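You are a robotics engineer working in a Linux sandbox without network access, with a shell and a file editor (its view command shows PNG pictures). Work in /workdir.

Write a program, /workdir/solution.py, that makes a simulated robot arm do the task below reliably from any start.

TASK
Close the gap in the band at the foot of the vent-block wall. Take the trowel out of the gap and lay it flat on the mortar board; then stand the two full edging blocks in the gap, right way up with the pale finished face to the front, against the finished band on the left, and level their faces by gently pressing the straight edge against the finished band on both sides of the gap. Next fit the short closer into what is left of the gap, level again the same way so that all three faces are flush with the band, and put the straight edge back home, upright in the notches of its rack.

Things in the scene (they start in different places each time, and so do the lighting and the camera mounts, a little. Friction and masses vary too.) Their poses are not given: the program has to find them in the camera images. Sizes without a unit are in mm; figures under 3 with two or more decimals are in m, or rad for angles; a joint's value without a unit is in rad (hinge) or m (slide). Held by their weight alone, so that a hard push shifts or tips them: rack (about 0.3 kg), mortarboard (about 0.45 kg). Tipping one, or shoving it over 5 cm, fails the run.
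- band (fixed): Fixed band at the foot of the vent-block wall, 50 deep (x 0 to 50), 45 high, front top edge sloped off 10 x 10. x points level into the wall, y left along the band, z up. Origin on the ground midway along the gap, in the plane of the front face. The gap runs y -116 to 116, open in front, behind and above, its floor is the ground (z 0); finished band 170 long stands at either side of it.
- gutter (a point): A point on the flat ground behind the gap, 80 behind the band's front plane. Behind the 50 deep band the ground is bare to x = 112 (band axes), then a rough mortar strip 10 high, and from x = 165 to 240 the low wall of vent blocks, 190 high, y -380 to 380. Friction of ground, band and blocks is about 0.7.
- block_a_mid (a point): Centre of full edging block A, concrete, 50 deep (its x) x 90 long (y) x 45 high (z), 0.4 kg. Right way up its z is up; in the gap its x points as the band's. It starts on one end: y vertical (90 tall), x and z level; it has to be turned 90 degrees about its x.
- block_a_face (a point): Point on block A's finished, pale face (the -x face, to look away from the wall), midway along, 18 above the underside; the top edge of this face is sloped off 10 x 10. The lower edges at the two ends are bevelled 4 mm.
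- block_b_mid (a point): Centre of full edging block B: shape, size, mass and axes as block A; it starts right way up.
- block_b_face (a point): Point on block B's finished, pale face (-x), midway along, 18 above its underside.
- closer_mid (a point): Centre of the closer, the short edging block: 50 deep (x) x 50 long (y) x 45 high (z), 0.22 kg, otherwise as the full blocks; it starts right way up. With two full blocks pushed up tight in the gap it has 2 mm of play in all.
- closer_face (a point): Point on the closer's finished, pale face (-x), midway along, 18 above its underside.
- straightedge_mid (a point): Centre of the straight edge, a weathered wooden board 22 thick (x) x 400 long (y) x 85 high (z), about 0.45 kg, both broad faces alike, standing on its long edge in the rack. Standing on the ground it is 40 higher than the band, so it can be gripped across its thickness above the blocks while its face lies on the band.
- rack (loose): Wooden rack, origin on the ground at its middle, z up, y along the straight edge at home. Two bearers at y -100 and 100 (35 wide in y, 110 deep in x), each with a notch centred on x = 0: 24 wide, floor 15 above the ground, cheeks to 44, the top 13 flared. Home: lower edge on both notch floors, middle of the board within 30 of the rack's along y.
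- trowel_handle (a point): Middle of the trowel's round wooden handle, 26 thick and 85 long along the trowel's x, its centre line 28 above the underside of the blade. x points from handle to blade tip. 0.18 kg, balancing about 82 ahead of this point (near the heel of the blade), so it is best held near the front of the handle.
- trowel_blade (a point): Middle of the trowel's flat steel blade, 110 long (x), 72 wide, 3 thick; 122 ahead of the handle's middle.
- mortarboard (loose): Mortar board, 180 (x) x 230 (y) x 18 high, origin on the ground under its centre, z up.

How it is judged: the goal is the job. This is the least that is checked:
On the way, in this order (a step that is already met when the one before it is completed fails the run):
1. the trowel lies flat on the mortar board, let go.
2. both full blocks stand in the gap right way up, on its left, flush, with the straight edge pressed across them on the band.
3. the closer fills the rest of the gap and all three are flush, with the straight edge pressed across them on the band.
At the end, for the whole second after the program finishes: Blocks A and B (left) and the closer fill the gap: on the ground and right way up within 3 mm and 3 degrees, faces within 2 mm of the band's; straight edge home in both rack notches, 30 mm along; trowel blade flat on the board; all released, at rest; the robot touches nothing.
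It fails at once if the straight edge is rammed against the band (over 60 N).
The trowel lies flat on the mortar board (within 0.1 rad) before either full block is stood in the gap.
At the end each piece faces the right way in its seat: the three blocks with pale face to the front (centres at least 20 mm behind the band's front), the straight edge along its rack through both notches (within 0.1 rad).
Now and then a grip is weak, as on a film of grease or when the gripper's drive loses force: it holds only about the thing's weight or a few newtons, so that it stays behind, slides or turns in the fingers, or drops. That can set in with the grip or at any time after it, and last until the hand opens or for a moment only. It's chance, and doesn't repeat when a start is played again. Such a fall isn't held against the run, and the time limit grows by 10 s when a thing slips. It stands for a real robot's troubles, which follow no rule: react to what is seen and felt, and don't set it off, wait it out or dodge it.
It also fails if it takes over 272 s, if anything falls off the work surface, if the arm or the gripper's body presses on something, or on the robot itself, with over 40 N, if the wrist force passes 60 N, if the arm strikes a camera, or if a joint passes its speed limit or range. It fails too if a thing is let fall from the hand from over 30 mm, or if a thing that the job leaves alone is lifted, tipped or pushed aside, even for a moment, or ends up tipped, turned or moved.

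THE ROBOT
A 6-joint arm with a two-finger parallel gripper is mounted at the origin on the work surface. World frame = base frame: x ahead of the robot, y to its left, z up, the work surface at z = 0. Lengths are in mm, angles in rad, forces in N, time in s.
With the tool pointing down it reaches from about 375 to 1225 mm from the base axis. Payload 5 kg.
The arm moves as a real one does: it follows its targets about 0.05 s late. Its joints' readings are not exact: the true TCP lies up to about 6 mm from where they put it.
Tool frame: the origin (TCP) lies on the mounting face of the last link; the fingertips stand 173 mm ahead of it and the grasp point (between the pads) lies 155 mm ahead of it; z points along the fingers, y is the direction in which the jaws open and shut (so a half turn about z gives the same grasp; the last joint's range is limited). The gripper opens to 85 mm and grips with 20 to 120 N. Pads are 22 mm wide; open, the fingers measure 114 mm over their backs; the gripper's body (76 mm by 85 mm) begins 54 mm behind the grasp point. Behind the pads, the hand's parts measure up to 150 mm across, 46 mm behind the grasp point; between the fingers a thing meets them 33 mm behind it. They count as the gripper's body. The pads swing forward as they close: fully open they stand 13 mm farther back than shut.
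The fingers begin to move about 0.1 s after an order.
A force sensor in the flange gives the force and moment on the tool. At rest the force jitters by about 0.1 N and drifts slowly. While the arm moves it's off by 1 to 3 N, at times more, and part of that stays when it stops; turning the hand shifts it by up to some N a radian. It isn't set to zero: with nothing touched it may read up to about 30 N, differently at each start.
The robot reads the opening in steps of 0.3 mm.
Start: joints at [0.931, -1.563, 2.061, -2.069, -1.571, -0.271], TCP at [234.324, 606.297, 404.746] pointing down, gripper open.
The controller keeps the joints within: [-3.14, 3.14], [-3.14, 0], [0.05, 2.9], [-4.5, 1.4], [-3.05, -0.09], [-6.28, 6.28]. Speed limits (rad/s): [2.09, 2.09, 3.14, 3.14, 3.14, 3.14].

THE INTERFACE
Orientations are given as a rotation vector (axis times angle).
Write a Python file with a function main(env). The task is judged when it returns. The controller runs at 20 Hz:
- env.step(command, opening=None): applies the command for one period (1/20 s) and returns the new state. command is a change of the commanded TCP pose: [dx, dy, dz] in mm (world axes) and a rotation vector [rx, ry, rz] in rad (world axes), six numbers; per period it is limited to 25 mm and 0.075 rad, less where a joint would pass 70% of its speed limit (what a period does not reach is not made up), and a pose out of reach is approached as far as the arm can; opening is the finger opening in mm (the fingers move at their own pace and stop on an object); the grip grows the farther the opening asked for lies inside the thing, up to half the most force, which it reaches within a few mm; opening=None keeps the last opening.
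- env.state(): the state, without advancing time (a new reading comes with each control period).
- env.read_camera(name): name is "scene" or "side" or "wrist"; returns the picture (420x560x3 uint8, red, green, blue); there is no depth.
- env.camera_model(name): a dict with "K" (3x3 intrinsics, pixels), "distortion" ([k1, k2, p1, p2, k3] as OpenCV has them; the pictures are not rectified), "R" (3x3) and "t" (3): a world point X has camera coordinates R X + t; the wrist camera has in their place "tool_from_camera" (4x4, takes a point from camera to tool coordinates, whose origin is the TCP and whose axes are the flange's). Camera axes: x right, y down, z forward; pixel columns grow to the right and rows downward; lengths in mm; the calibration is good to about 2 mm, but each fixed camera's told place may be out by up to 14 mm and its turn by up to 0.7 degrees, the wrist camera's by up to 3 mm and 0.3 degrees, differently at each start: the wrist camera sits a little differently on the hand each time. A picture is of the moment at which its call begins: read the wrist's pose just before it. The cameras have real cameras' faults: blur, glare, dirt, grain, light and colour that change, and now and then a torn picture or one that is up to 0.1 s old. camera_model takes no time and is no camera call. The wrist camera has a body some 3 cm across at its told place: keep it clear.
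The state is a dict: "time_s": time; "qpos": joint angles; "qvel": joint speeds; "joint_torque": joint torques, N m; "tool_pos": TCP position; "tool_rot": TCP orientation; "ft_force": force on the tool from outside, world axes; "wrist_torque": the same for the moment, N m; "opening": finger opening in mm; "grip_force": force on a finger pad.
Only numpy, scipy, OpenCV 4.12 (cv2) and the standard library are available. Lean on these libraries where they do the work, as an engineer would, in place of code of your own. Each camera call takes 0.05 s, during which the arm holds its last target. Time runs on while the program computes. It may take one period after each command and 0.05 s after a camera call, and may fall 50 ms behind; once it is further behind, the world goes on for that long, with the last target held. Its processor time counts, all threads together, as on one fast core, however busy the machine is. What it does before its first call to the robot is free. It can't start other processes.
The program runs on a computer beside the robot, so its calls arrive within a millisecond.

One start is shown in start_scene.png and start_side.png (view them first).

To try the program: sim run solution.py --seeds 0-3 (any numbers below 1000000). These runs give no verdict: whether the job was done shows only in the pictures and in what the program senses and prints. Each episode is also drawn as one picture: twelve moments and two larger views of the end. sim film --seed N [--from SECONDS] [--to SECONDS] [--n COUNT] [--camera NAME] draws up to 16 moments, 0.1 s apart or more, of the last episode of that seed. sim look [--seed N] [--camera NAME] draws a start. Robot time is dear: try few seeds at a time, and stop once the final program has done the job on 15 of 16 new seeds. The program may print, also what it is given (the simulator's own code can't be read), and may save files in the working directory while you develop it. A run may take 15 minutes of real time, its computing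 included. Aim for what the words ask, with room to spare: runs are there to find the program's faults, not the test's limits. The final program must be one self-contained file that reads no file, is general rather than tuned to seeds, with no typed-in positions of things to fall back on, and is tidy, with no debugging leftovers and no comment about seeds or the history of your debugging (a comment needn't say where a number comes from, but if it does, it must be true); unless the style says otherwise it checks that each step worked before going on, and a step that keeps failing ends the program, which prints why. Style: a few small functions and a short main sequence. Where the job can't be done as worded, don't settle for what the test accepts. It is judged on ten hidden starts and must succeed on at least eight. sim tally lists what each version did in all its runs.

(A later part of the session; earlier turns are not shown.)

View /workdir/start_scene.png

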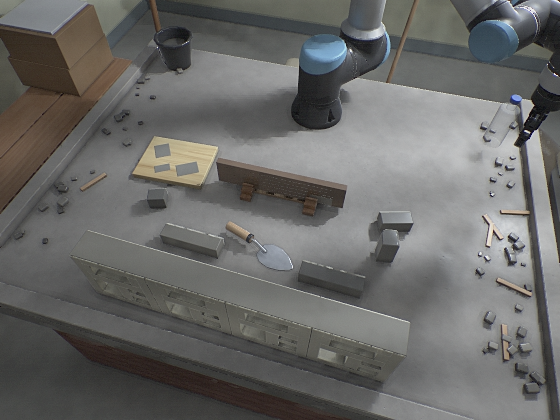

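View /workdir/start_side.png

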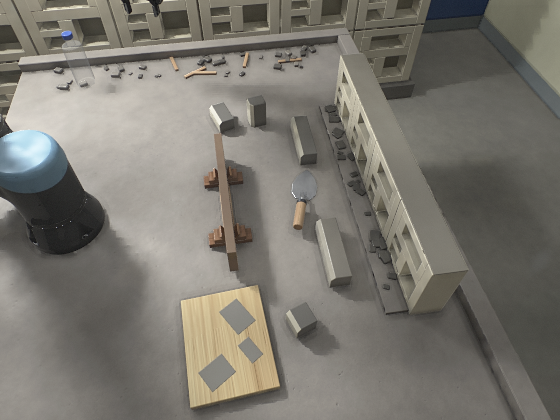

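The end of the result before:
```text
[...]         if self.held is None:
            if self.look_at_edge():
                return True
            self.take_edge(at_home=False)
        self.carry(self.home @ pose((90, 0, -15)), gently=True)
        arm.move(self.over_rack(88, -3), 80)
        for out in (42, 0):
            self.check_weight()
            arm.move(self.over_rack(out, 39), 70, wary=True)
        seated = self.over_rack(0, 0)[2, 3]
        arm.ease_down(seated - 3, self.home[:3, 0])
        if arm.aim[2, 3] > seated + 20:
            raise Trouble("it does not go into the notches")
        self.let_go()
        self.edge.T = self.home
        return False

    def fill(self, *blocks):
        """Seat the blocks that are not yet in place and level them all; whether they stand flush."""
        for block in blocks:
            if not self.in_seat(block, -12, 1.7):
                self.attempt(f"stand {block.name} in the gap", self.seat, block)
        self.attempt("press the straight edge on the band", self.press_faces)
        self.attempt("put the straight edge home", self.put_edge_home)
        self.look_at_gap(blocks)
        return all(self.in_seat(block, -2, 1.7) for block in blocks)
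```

```bash
cd /workdir && tail -15 solution.py; awk 'length>110' solution.py | wc -l; sim run solution.py --seeds 40-43
```

```text
        self.look_at_gap(blocks)
        return all(self.in_seat(block, -2, 1.7) for block in blocks)


def main(env):
    job = Job(env)
    try:
        job.survey()
        job.attempt("lay the trowel on the board", job.clear_trowel)
        job.feel_ground()
        job.attempt("turn block A right way up", job.turn_upright, job.a)
        job.attempt("level the two full blocks", job.fill, job.b, job.a)
        job.attempt("level all three blocks", job.fill, job.b, job.a, job.closer)
    except (GiveUp, Trouble) as reason:
        print(f"Stopped: {reason}.")
0
seed 40: ran (188.96 s, 15.56 s of it while the program computed)
  peaks (forces smoothed over 0.04 s; joint_speed as a share of its limit): {'wrist_N': 22.29, 'joint_speed': 0.46}
  printed:
     34.0 s  done: lay the trowel on the board
     60.3 s  done: turn block A right way up
     75.5 s  done: stand block B in the gap
     92.8 s  done: stand block A in the gap
    112.2 s  done: press the straight edge on the band
    127.1 s  done: put the straight edge home
    129.2 s  done: level the two full blocks
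    150.9 s  done: stand closer in the gap
    170.1 s  done: press the straight edge on the band
    185.0 s  done: put the straight edge home
    187.0 s  done: level all three blocks
seed 41: ran (191.12 s, 16.23 s of it while the program computed)
  peaks (forces smoothed over 0.04 s; joint_speed as a share of its limit): {'wrist_N': 20.44, 'joint_speed': 0.46}
  printed:
     35.0 s  done: lay the trowel on the board
     61.4 s  done: turn block A right way up
     77.6 s  done: stand block B in the gap
     94.6 s  done: stand block A in the gap
    114.1 s  done: press the straight edge on the band
    129.0 s  done: put the straight edge home
    131.1 s  done: level the two full blocks
    152.7 s  done: stand closer in the gap
    172.2 s  done: press the straight edge on the band
    187.1 s  done: put the straight edge home
    189.2 s  done: level all three blocks
seed 42: ran (191.58 s, 16.78 s of it while the program computed)
  peaks (forces smoothed over 0.04 s; joint_speed as a share of its limit): {'wrist_N': 21.07, 'joint_speed': 0.46}
  printed:
     35.4 s  done: lay the trowel on the board
     61.4 s  done: turn block A right way up
     77.8 s  done: stand block B in the gap
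     95.5 s  done: stand block A in the gap
    114.8 s  done: press the straight edge on the band
    129.7 s  done: put the straight edge home
    131.9 s  done: level the two full blocks
    153.2 s  done: stand closer in the gap
    172.6 s  done: press the straight edge on the band
    187.4 s  done: put the straight edge home
    189.7 s  done: level all three blocks
seed 43: ran (199.95 s, 18.45 s of it while the program computed)
  peaks (forces smoothed over 0.04 s; joint_speed as a share of its limit): {'wrist_N': 27.03, 'joint_speed': 0.45}
  printed:
     34.6 s  done: lay the trowel on the board
     60.4 s  done: turn block A right way up
     76.8 s  done: stand block B in the gap
     84.5 s  stand block A in the gap: it does not hang from the hand
    105.0 s  done: stand block A in the gap
    124.2 s  done: press the straight edge on the band
    138.9 s  done: put the straight edge home
    141.1 s  done: level the two full blocks
    162.1 s  done: stand closer in the gap
    181.2 s  done: press the straight edge on the band
    195.9 s  done: put the straight edge home
    198.0 s  done: level all three blocks
seed 40 drawn, picture: /workdir/pics/film_71_40.png
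seed 41 drawn, picture: /workdir/pics/film_71_41.png
seed 42 drawn, picture: /workdir/pics/film_71_42.png
seed 43 drawn, picture: /workdir/pics/film_71_43.png
4 run
```

View /workdir/pics/film_71_40.png

View /workdir/pics/film_71_43.png

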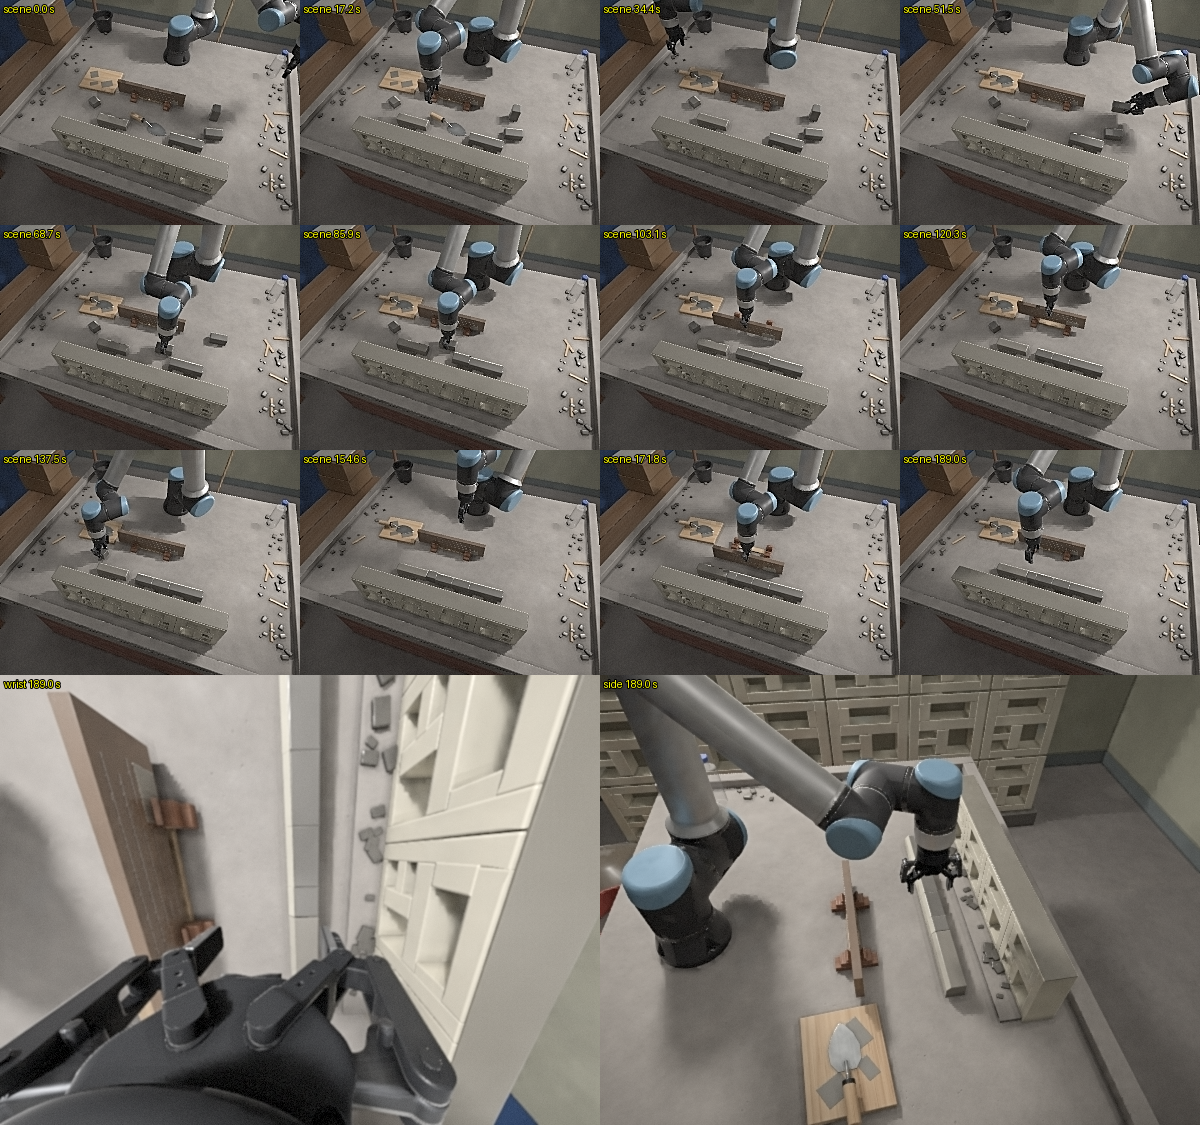

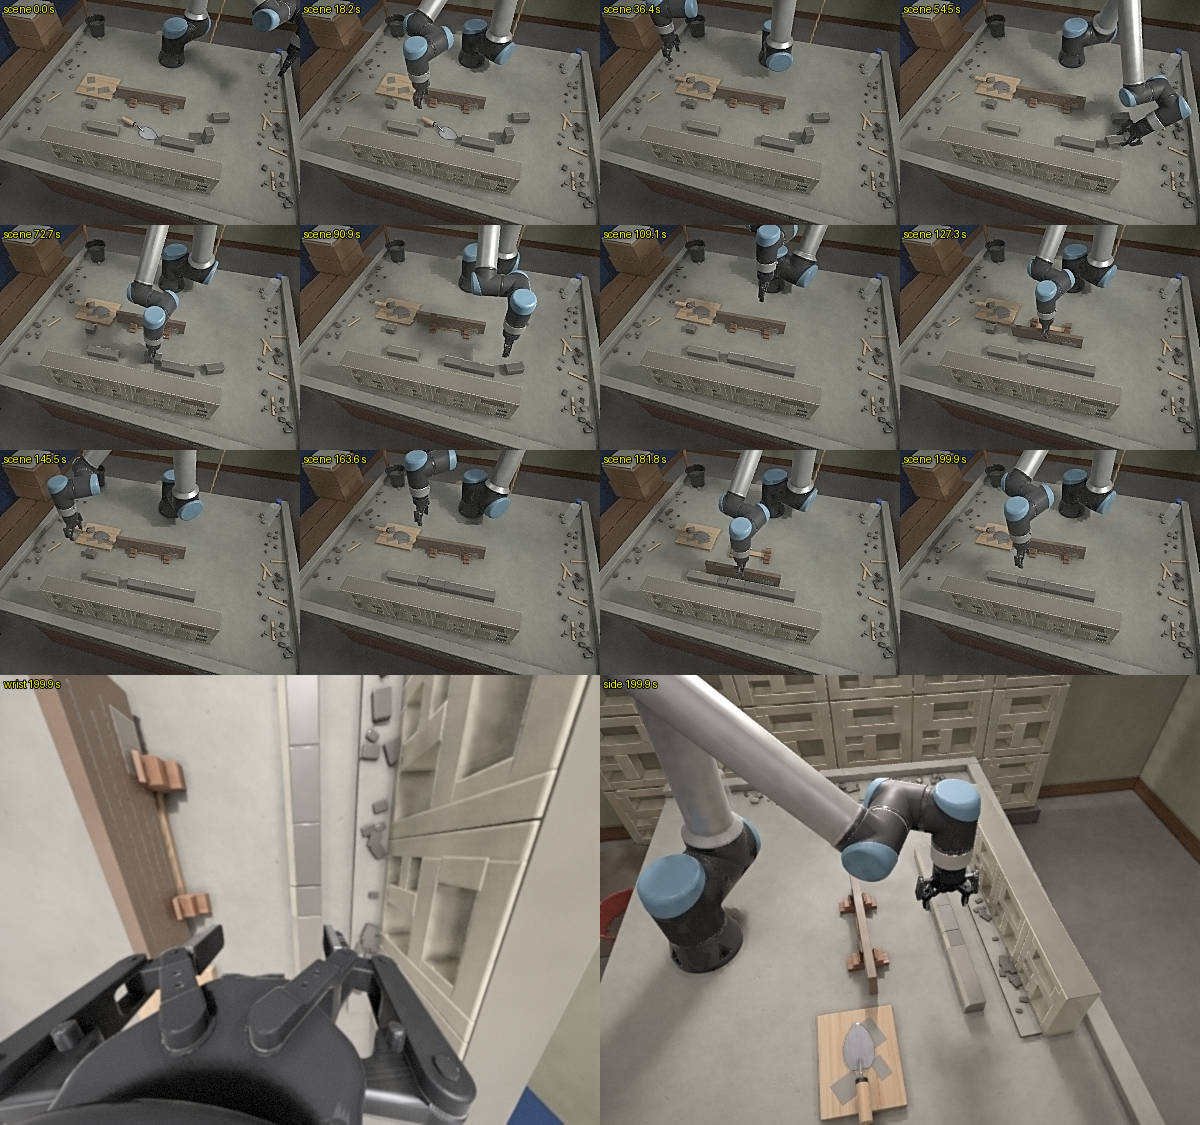

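```bash
cd /workdir && sim run solution.py --seeds 44-47 | grep -vE "done: [^l]|printed"
```

```text
seed 44: ran (185.92 s, 13.92 s of it while the program computed)
  peaks (forces smoothed over 0.04 s; joint_speed as a share of its limit): {'wrist_N': 21.35, 'joint_speed': 0.46}
     33.1 s  done: lay the trowel on the board
    127.2 s  done: level the two full blocks
    184.0 s  done: level all three blocks
seed 45: ran (187.31 s, 14.01 s of it while the program computed)
  peaks (forces smoothed over 0.04 s; joint_speed as a share of its limit): {'wrist_N': 21.36, 'joint_speed': 0.47}
     33.9 s  done: lay the trowel on the board
    128.1 s  done: level the two full blocks
    185.4 s  done: level all three blocks
seed 46: ran (185.83 s, 14.08 s of it while the program computed)
  peaks (forces smoothed over 0.04 s; joint_speed as a share of its limit): {'wrist_N': 23.99, 'joint_speed': 0.46}
     32.5 s  done: lay the trowel on the board
    127.3 s  done: level the two full blocks
    183.9 s  done: level all three blocks
seed 47: ran (187.72 s, 13.87 s of it while the program computed)
  peaks (forces smoothed over 0.04 s; joint_speed as a share of its limit): {'wrist_N': 20.42, 'joint_speed': 0.46}
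     33.2 s  done: lay the trowel on the board
    127.4 s  done: level the two full blocks
    185.8 s  done: level all three blocks
seed 44 drawn, picture: /workdir/pics/film_75_44.png
seed 45 drawn, picture: /workdir/pics/film_75_45.png
seed 46 drawn, picture: /workdir/pics/film_75_46.png
seed 47 drawn, picture: /workdir/pics/film_75_47.png
4 run
```

```bash
cd /workdir && cat > dev/ends.py <<'E'
import sys,cv2,numpy as np
ims=[cv2.imread(p)[675:] for p in sys.argv[1:]]
cv2.imwrite('dev/ends.png',np.vstack(ims))
E
python3 dev/ends.py pics/film_71_41.png pics/film_71_42.png pics/film_75_44.png && cp dev/ends.png dev/ends1.png; python3 dev/ends.py pics/film_75_4[567].png
```

View /workdir/dev/ends1.png

View /workdir/dev/ends.png

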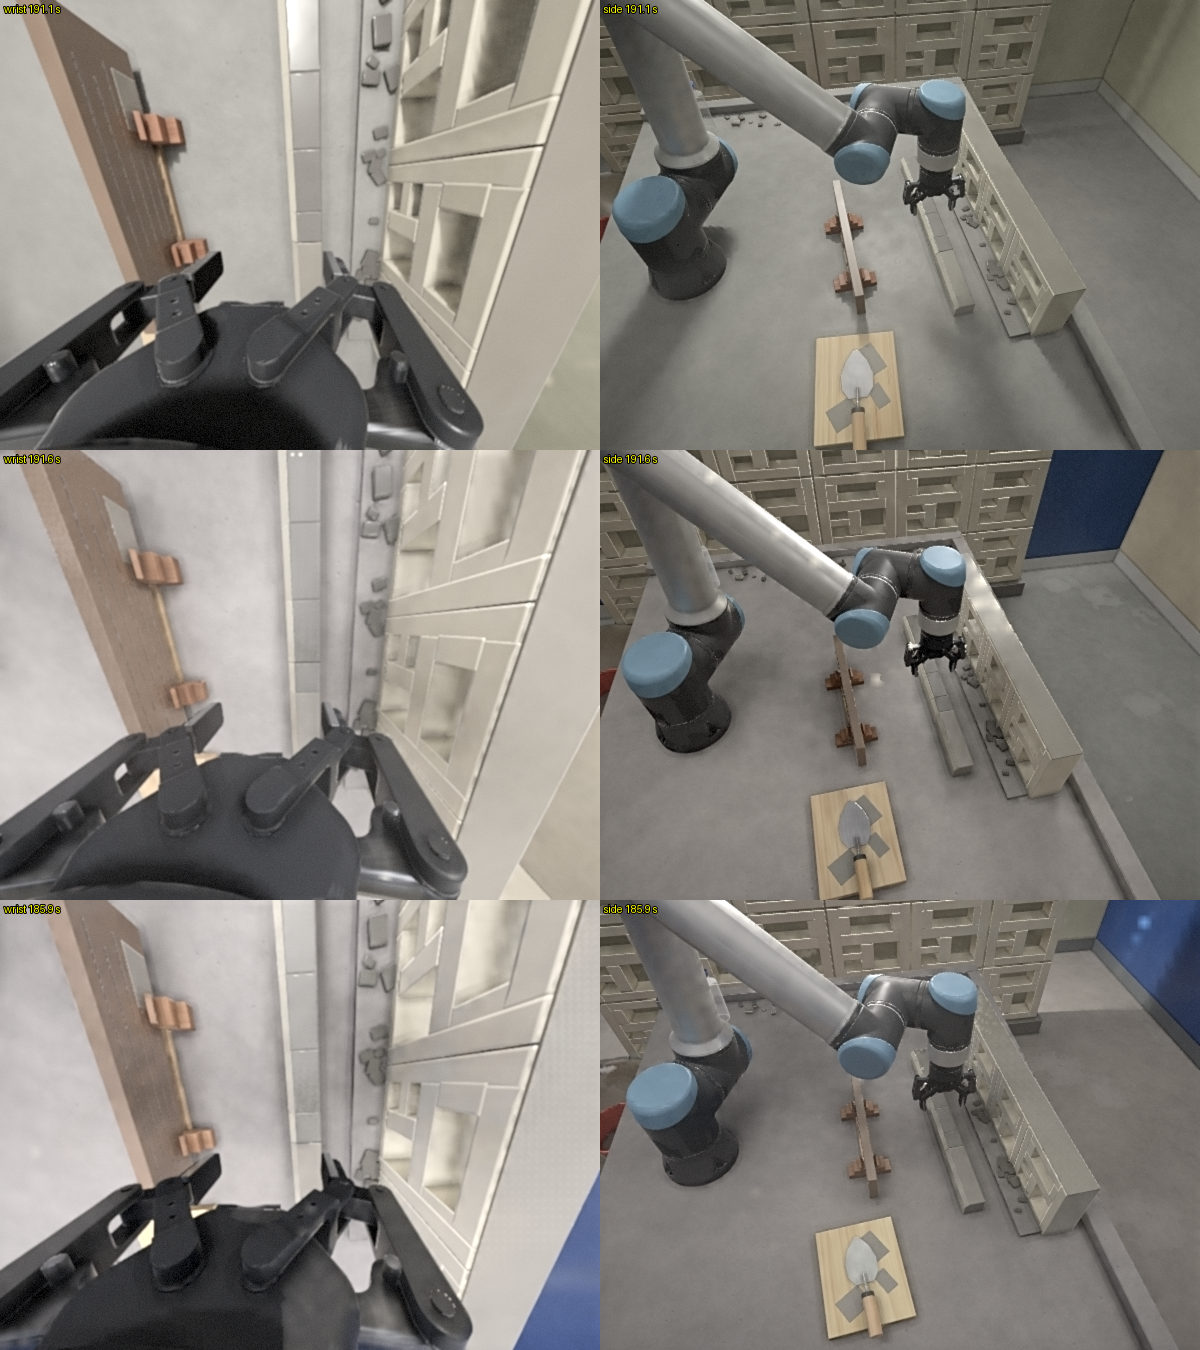

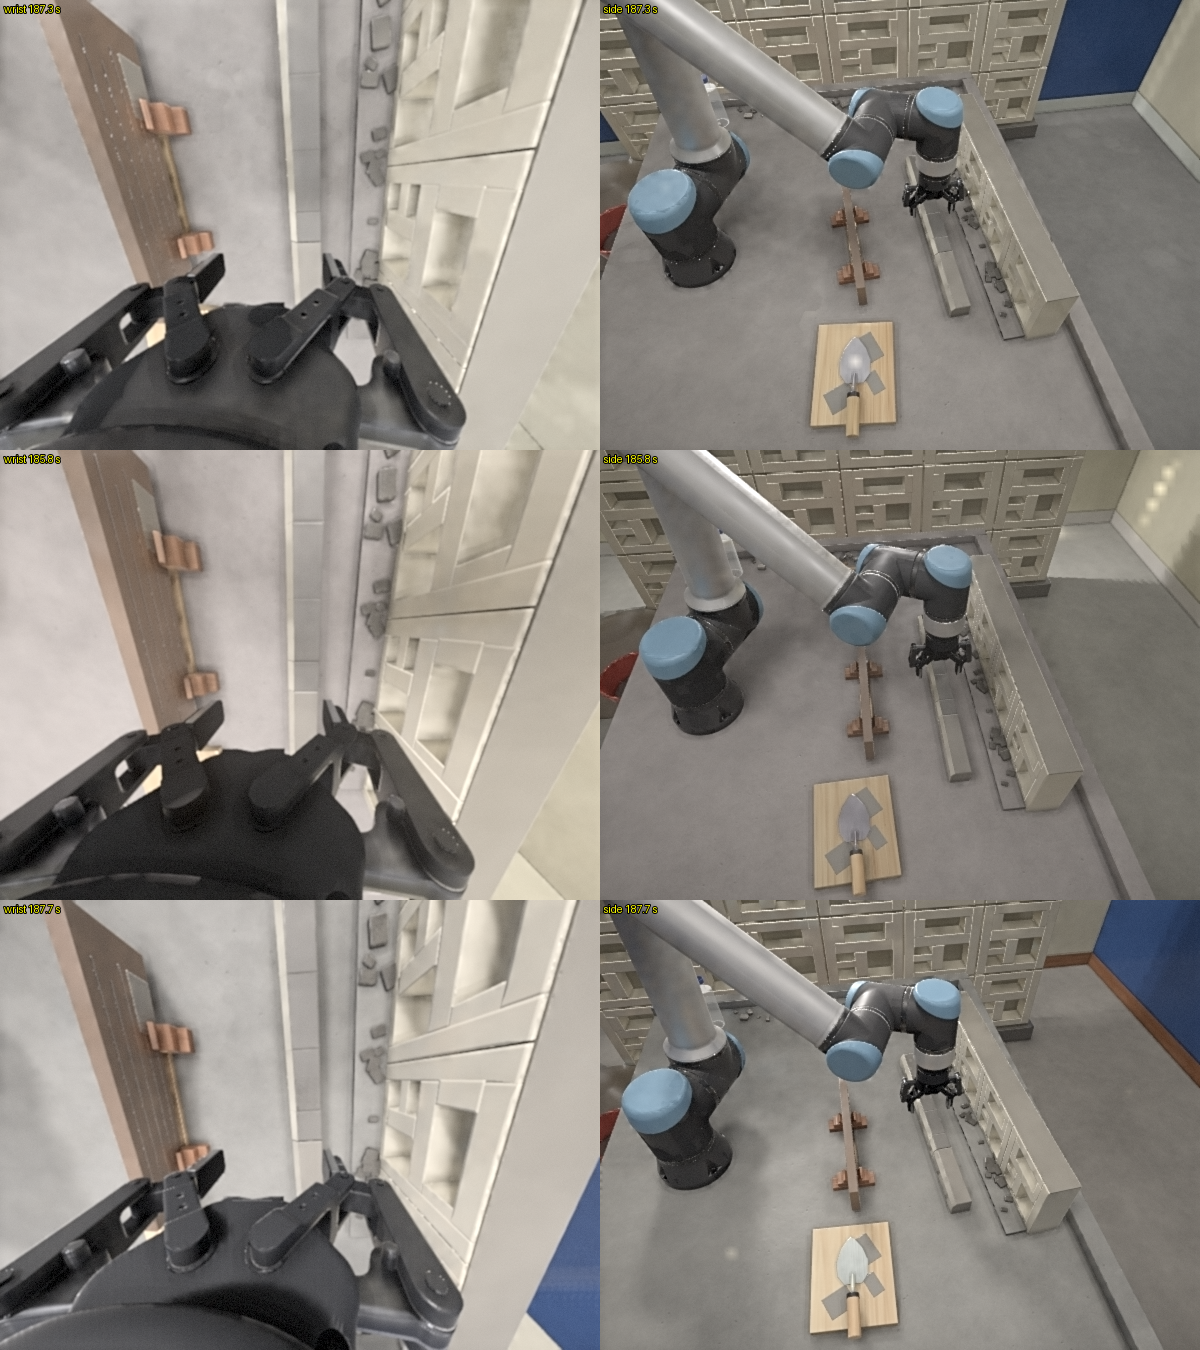

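```bash
cd /workdir && sim run solution.py --seeds 48-51 | grep -vE "done: [^l]|printed"
```

```text
seed 48: ran (196.88 s, 16.33 s of it while the program computed)
  peaks (forces smoothed over 0.04 s; joint_speed as a share of its limit): {'wrist_N': 22.82, 'joint_speed': 0.46}
     34.0 s  done: lay the trowel on the board
    128.9 s  done: level the two full blocks
    157.9 s  press the straight edge on the band: it met something on its way
    194.9 s  done: level all three blocks
seed 49: ran (197.15 s, 15.6 s of it while the program computed)
  peaks (forces smoothed over 0.04 s; joint_speed as a share of its limit): {'wrist_N': 21.69, 'joint_speed': 0.46}
     33.5 s  done: lay the trowel on the board
     48.0 s  turn block A right way up: it does not hang from the hand
    138.0 s  done: level the two full blocks
    195.2 s  done: level all three blocks
seed 50: ran (190.42 s, 15.53 s of it while the program computed)
  peaks (forces smoothed over 0.04 s; joint_speed as a share of its limit): {'wrist_N': 19.75, 'joint_speed': 0.47}
     34.9 s  done: lay the trowel on the board
    130.5 s  done: level the two full blocks
    188.5 s  done: level all three blocks
seed 51: ran (199.83 s, 16.48 s of it while the program computed)
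  peaks (forces smoothed over 0.04 s; joint_speed as a share of its limit): {'wrist_N': 21.91, 'joint_speed': 0.46}
     33.4 s  done: lay the trowel on the board
     70.2 s  stand block B in the gap: it met something on its way
    140.2 s  done: level the two full blocks
    197.9 s  done: level all three blocks
seed 48 drawn, picture: /workdir/pics/film_79_48.png
seed 49 drawn, picture: /workdir/pics/film_79_49.png
seed 50 drawn, picture: /workdir/pics/film_79_50.png
seed 51 drawn, picture: /workdir/pics/film_79_51.png
4 run
```

```bash
cd /workdir && sim film --seed 48 --from 155.5 --to 159.5 --n 12 --camera side; sim film --seed 51 --from 67.5 --to 71.5 --n 12 --camera scene; python3 dev/ends.py pics/film_79_4[89].png pics/film_79_5[01].png
```

```text
picture: /workdir/pics/part_2_48.png
picture: /workdir/pics/part_3_51.png
```

View /workdir/pics/part_2_48.png

View /workdir/pics/part_3_51.png

View /workdir/dev/ends.png

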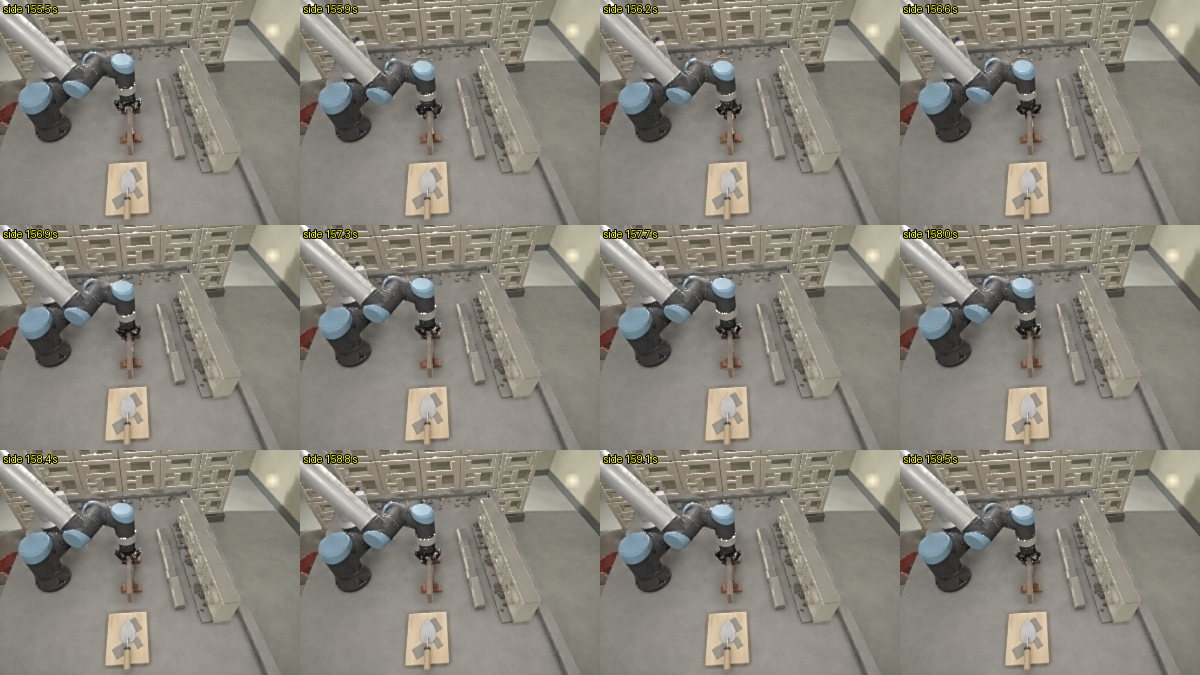

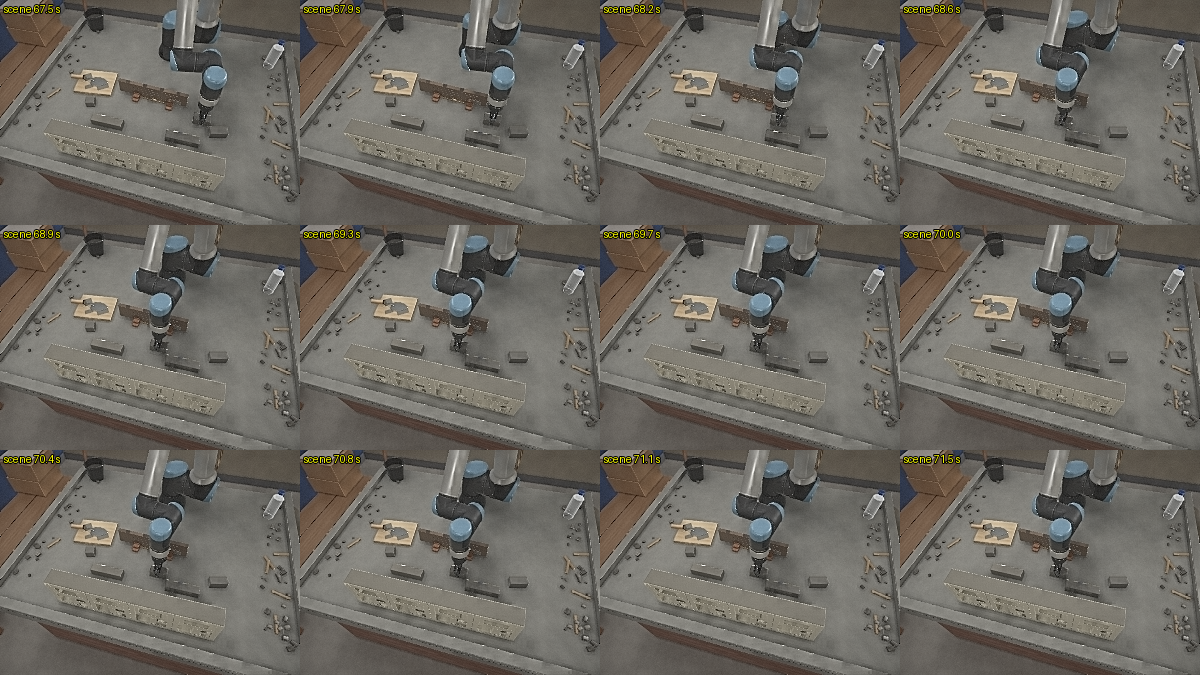

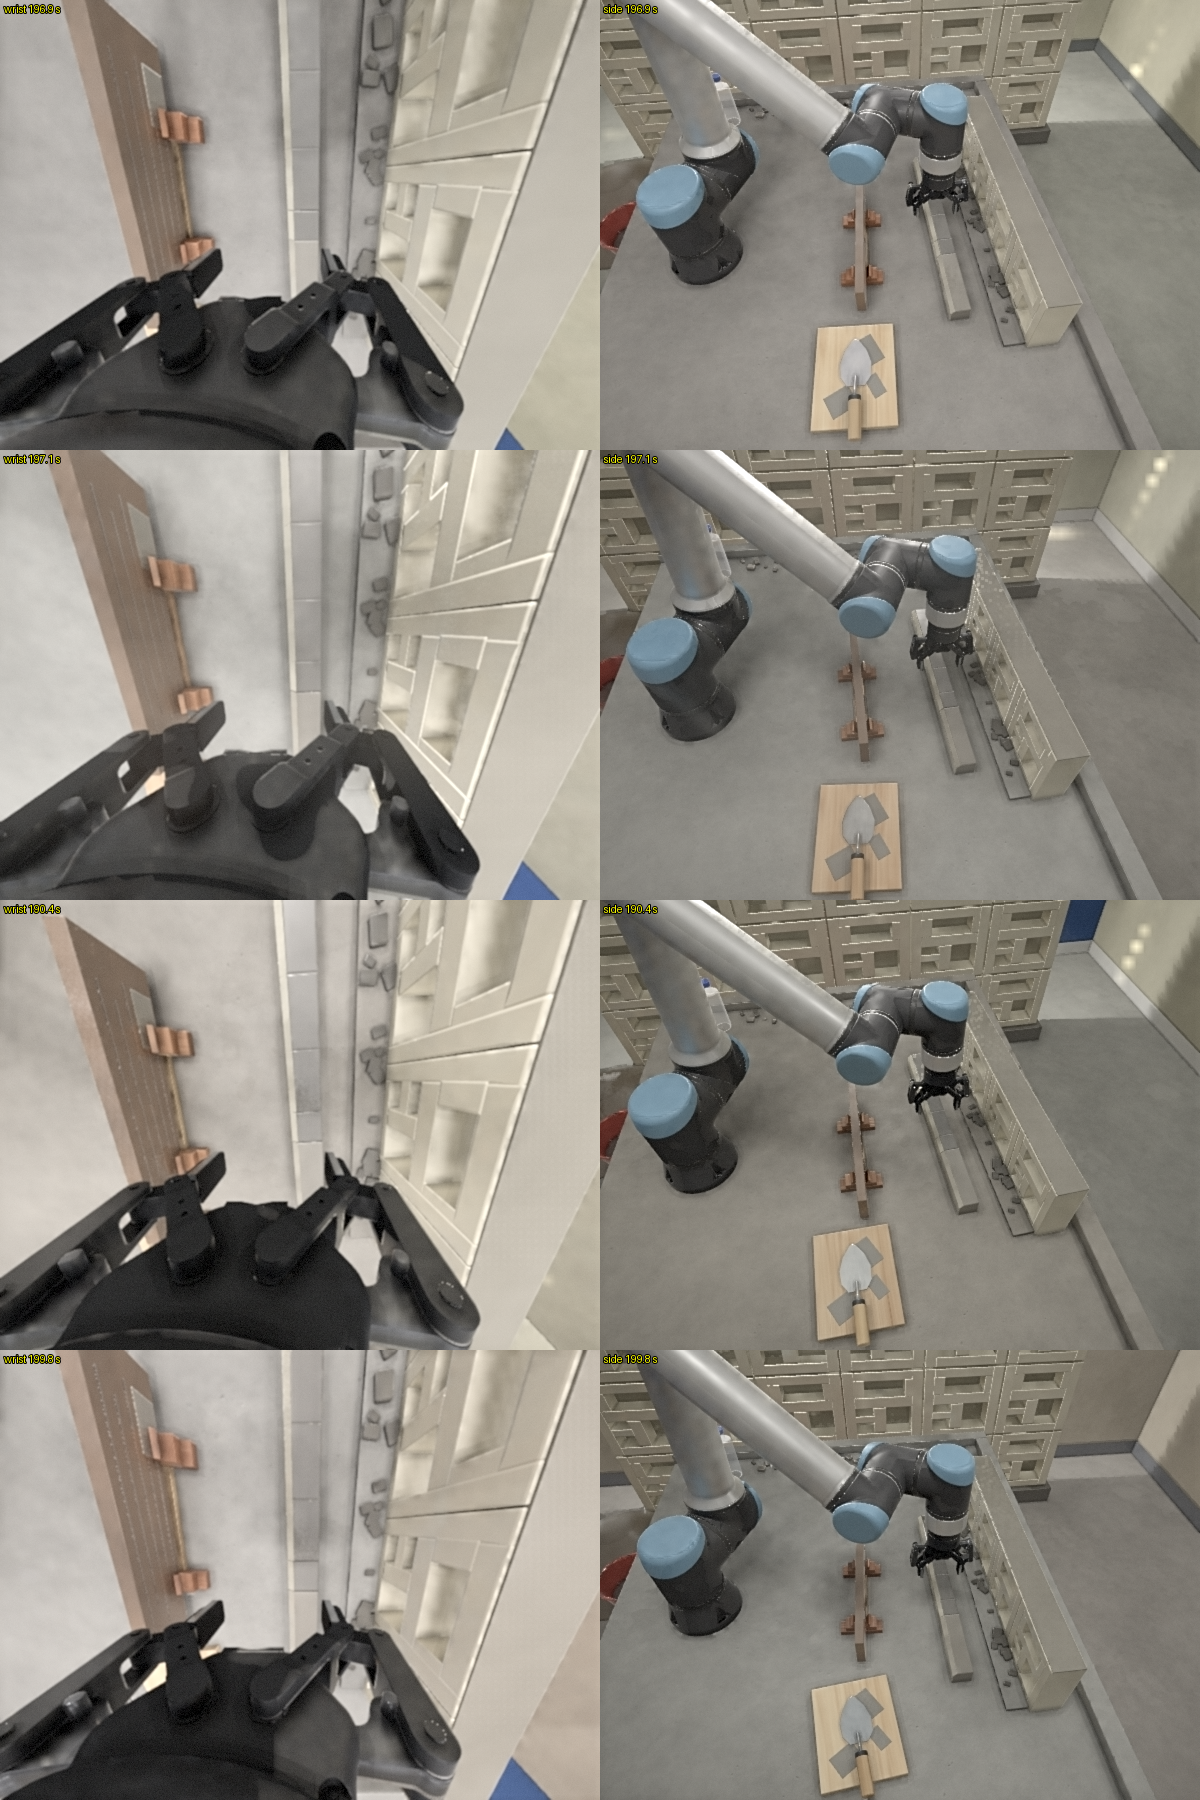

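```bash
cd /workdir && sim run solution.py --seeds 52-55 | grep -vE "done: [^l]|printed"
```

```text
seed 52: ran (207.84 s, 13.54 s of it while the program computed)
  peaks (forces smoothed over 0.04 s; joint_speed as a share of its limit): {'wrist_N': 22.01, 'joint_speed': 0.47}
     31.6 s  done: lay the trowel on the board
    127.1 s  done: level the two full blocks
    155.6 s  press the straight edge on the band: it does not hang from the hand
    205.9 s  done: level all three blocks
seed 53: ran (188.49 s, 14.04 s of it while the program computed)
  peaks (forces smoothed over 0.04 s; joint_speed as a share of its limit): {'wrist_N': 23.05, 'joint_speed': 0.46}
     32.9 s  done: lay the trowel on the board
    129.8 s  done: level the two full blocks
    186.6 s  done: level all three blocks
seed 54: ran (186.85 s, 14.45 s of it while the program computed)
  peaks (forces smoothed over 0.04 s; joint_speed as a share of its limit): {'wrist_N': 22.53, 'joint_speed': 0.48}
     33.0 s  done: lay the trowel on the board
    128.3 s  done: level the two full blocks
    184.9 s  done: level all three blocks
seed 55: ran (190.04 s, 14.49 s of it while the program computed)
  peaks (forces smoothed over 0.04 s; joint_speed as a share of its limit): {'wrist_N': 20.56, 'joint_speed': 0.49}
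     32.7 s  done: lay the trowel on the board
    129.8 s  done: level the two full blocks
    188.1 s  done: level all three blocks
seed 52 drawn, picture: /workdir/pics/film_83_52.png
seed 53 drawn, picture: /workdir/pics/film_83_53.png
seed 54 drawn, picture: /workdir/pics/film_83_54.png
seed 55 drawn, picture: /workdir/pics/film_83_55.png
4 run
```

```bash
cd /workdir && python3 dev/ends.py pics/film_83_5[2-5].png; sim film --seed 52 --from 154 --to 186 --n 16 --camera side; sim tally; python3 -m pyflakes solution.py 2>&1 | head; grep -nE "seed|debug|open\(" solution.py
```

View /workdir/dev/ends.png

```text
picture: /workdir/pics/part_4_52.png
versions 1-5: 18 runs
version 6, dev/logged.py: 3 runs, on seeds 2-4; peak wrist force 25 N, highest fall 8 mm
version 7, dev/logged.py: 4 runs, on seeds 0,5-7; peak wrist force 45 N, highest fall 0 mm
version 8, dev/logged.py: 5 runs, on seeds 0,8-11; peak wrist force 24 N, highest fall 0 mm
version 9, dev/logged.py: 4 runs, on seeds 12-15; peak wrist force 65 N, highest fall 4 mm
version 10, dev/surveyonly.py: 24 runs, on seeds 16-39; peak wrist force 1 N, highest fall 0 mm
version 11, dev/logged.py: 4 runs, on seeds 12,14,24,31; peak wrist force 29 N, highest fall 0 mm
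version 12, dev/inj1.py: 1 runs, on seeds 16; peak wrist force 21 N, highest fall 25 mm
version 13, dev/inj2.py: 1 runs, on seeds 17; peak wrist force 24 N, highest fall 10 mm
version 14, dev/inj3.py: 1 runs, on seeds 18; peak wrist force 60 N, highest fall 14 mm
version 15, dev/inj3.py: 1 runs, on seeds 18; peak wrist force 23 N, highest fall 3 mm
version 16, dev/inj4.py: 1 runs, on seeds 19; peak wrist force 24 N, highest fall 6 mm
version 17, solution.py as it stands: 16 runs, on seeds 40-55; peak wrist force 27 N, highest fall 5 mm
```

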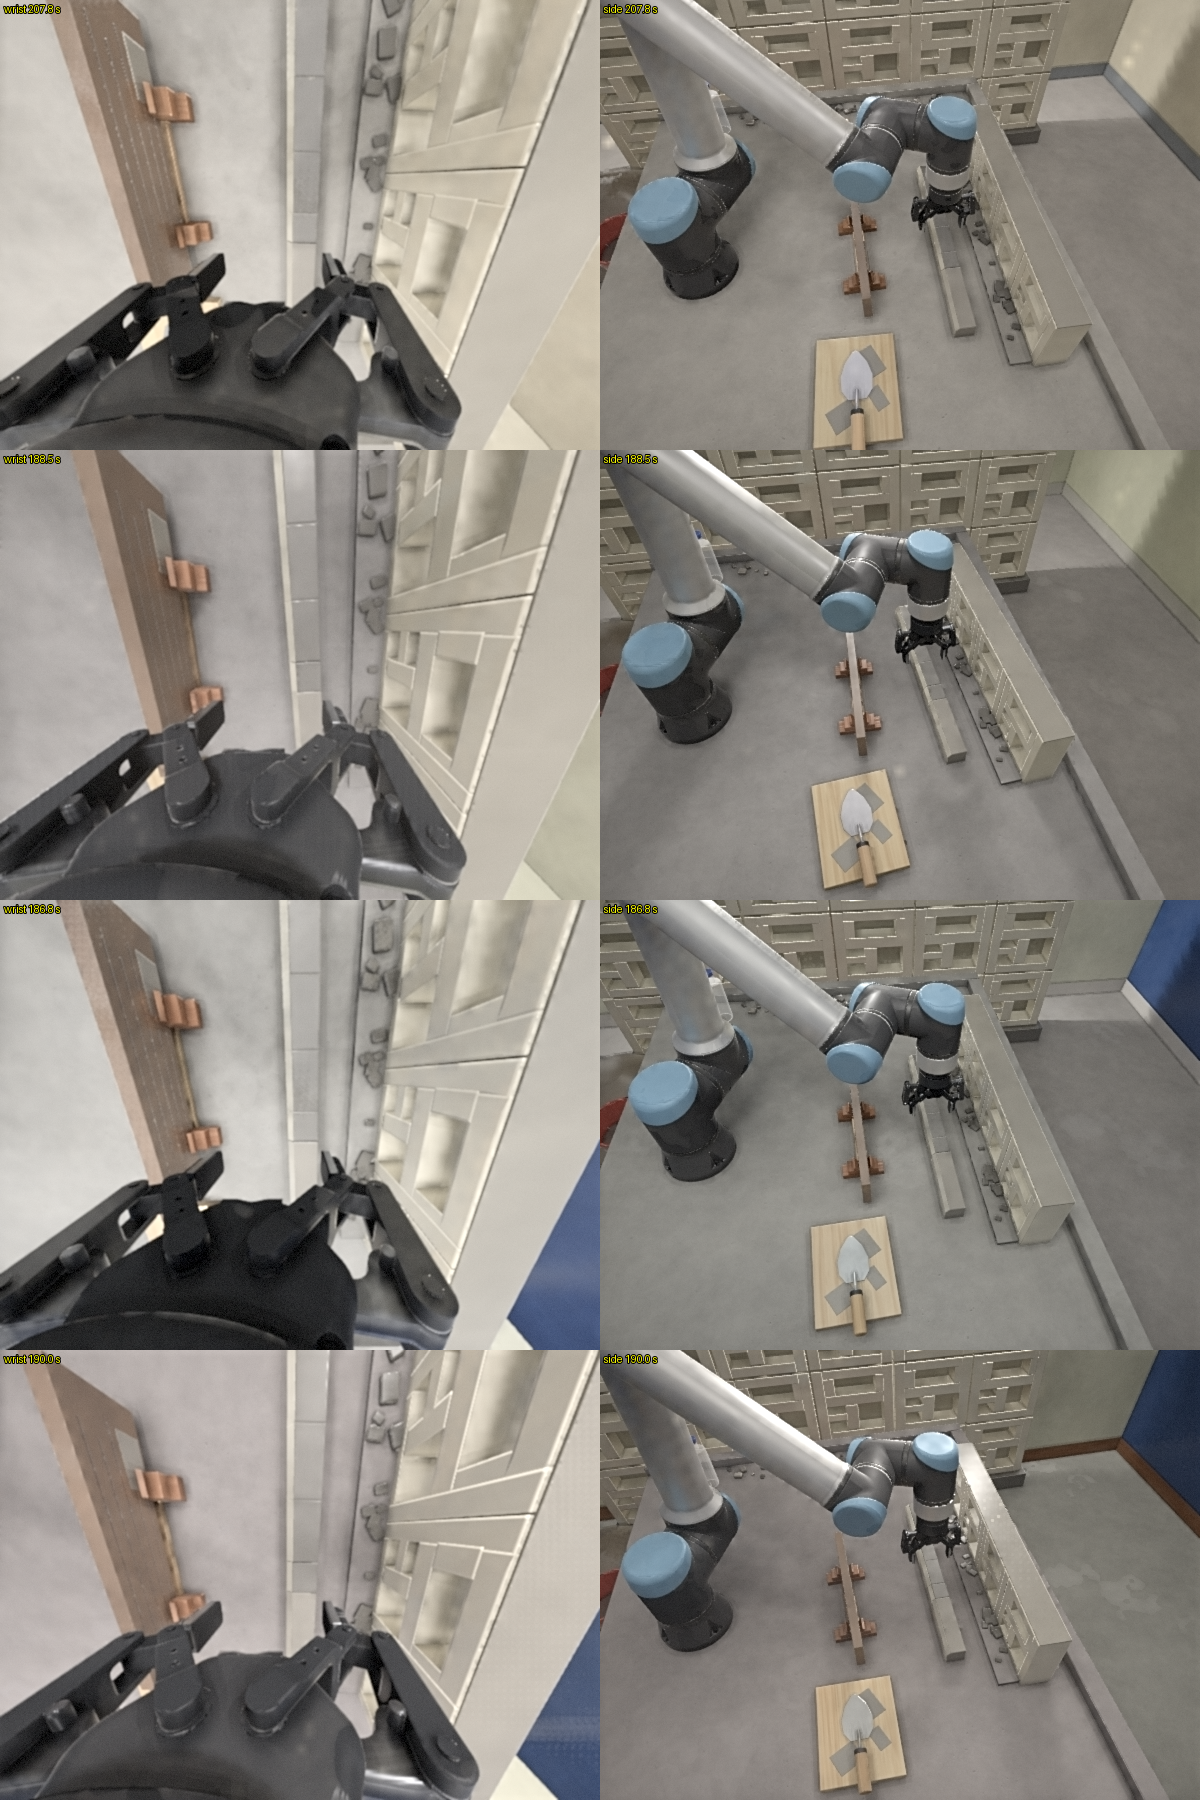

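View /workdir/pics/part_4_52.png

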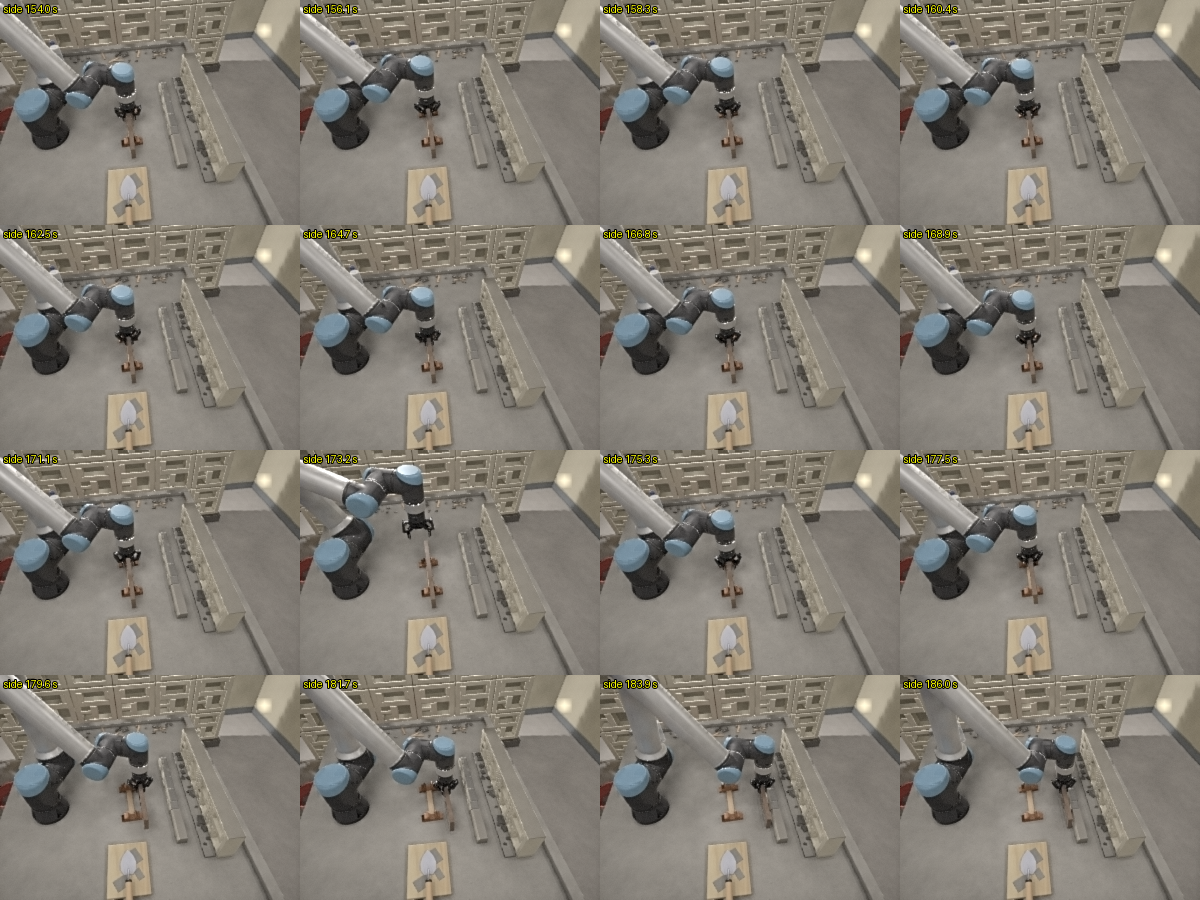

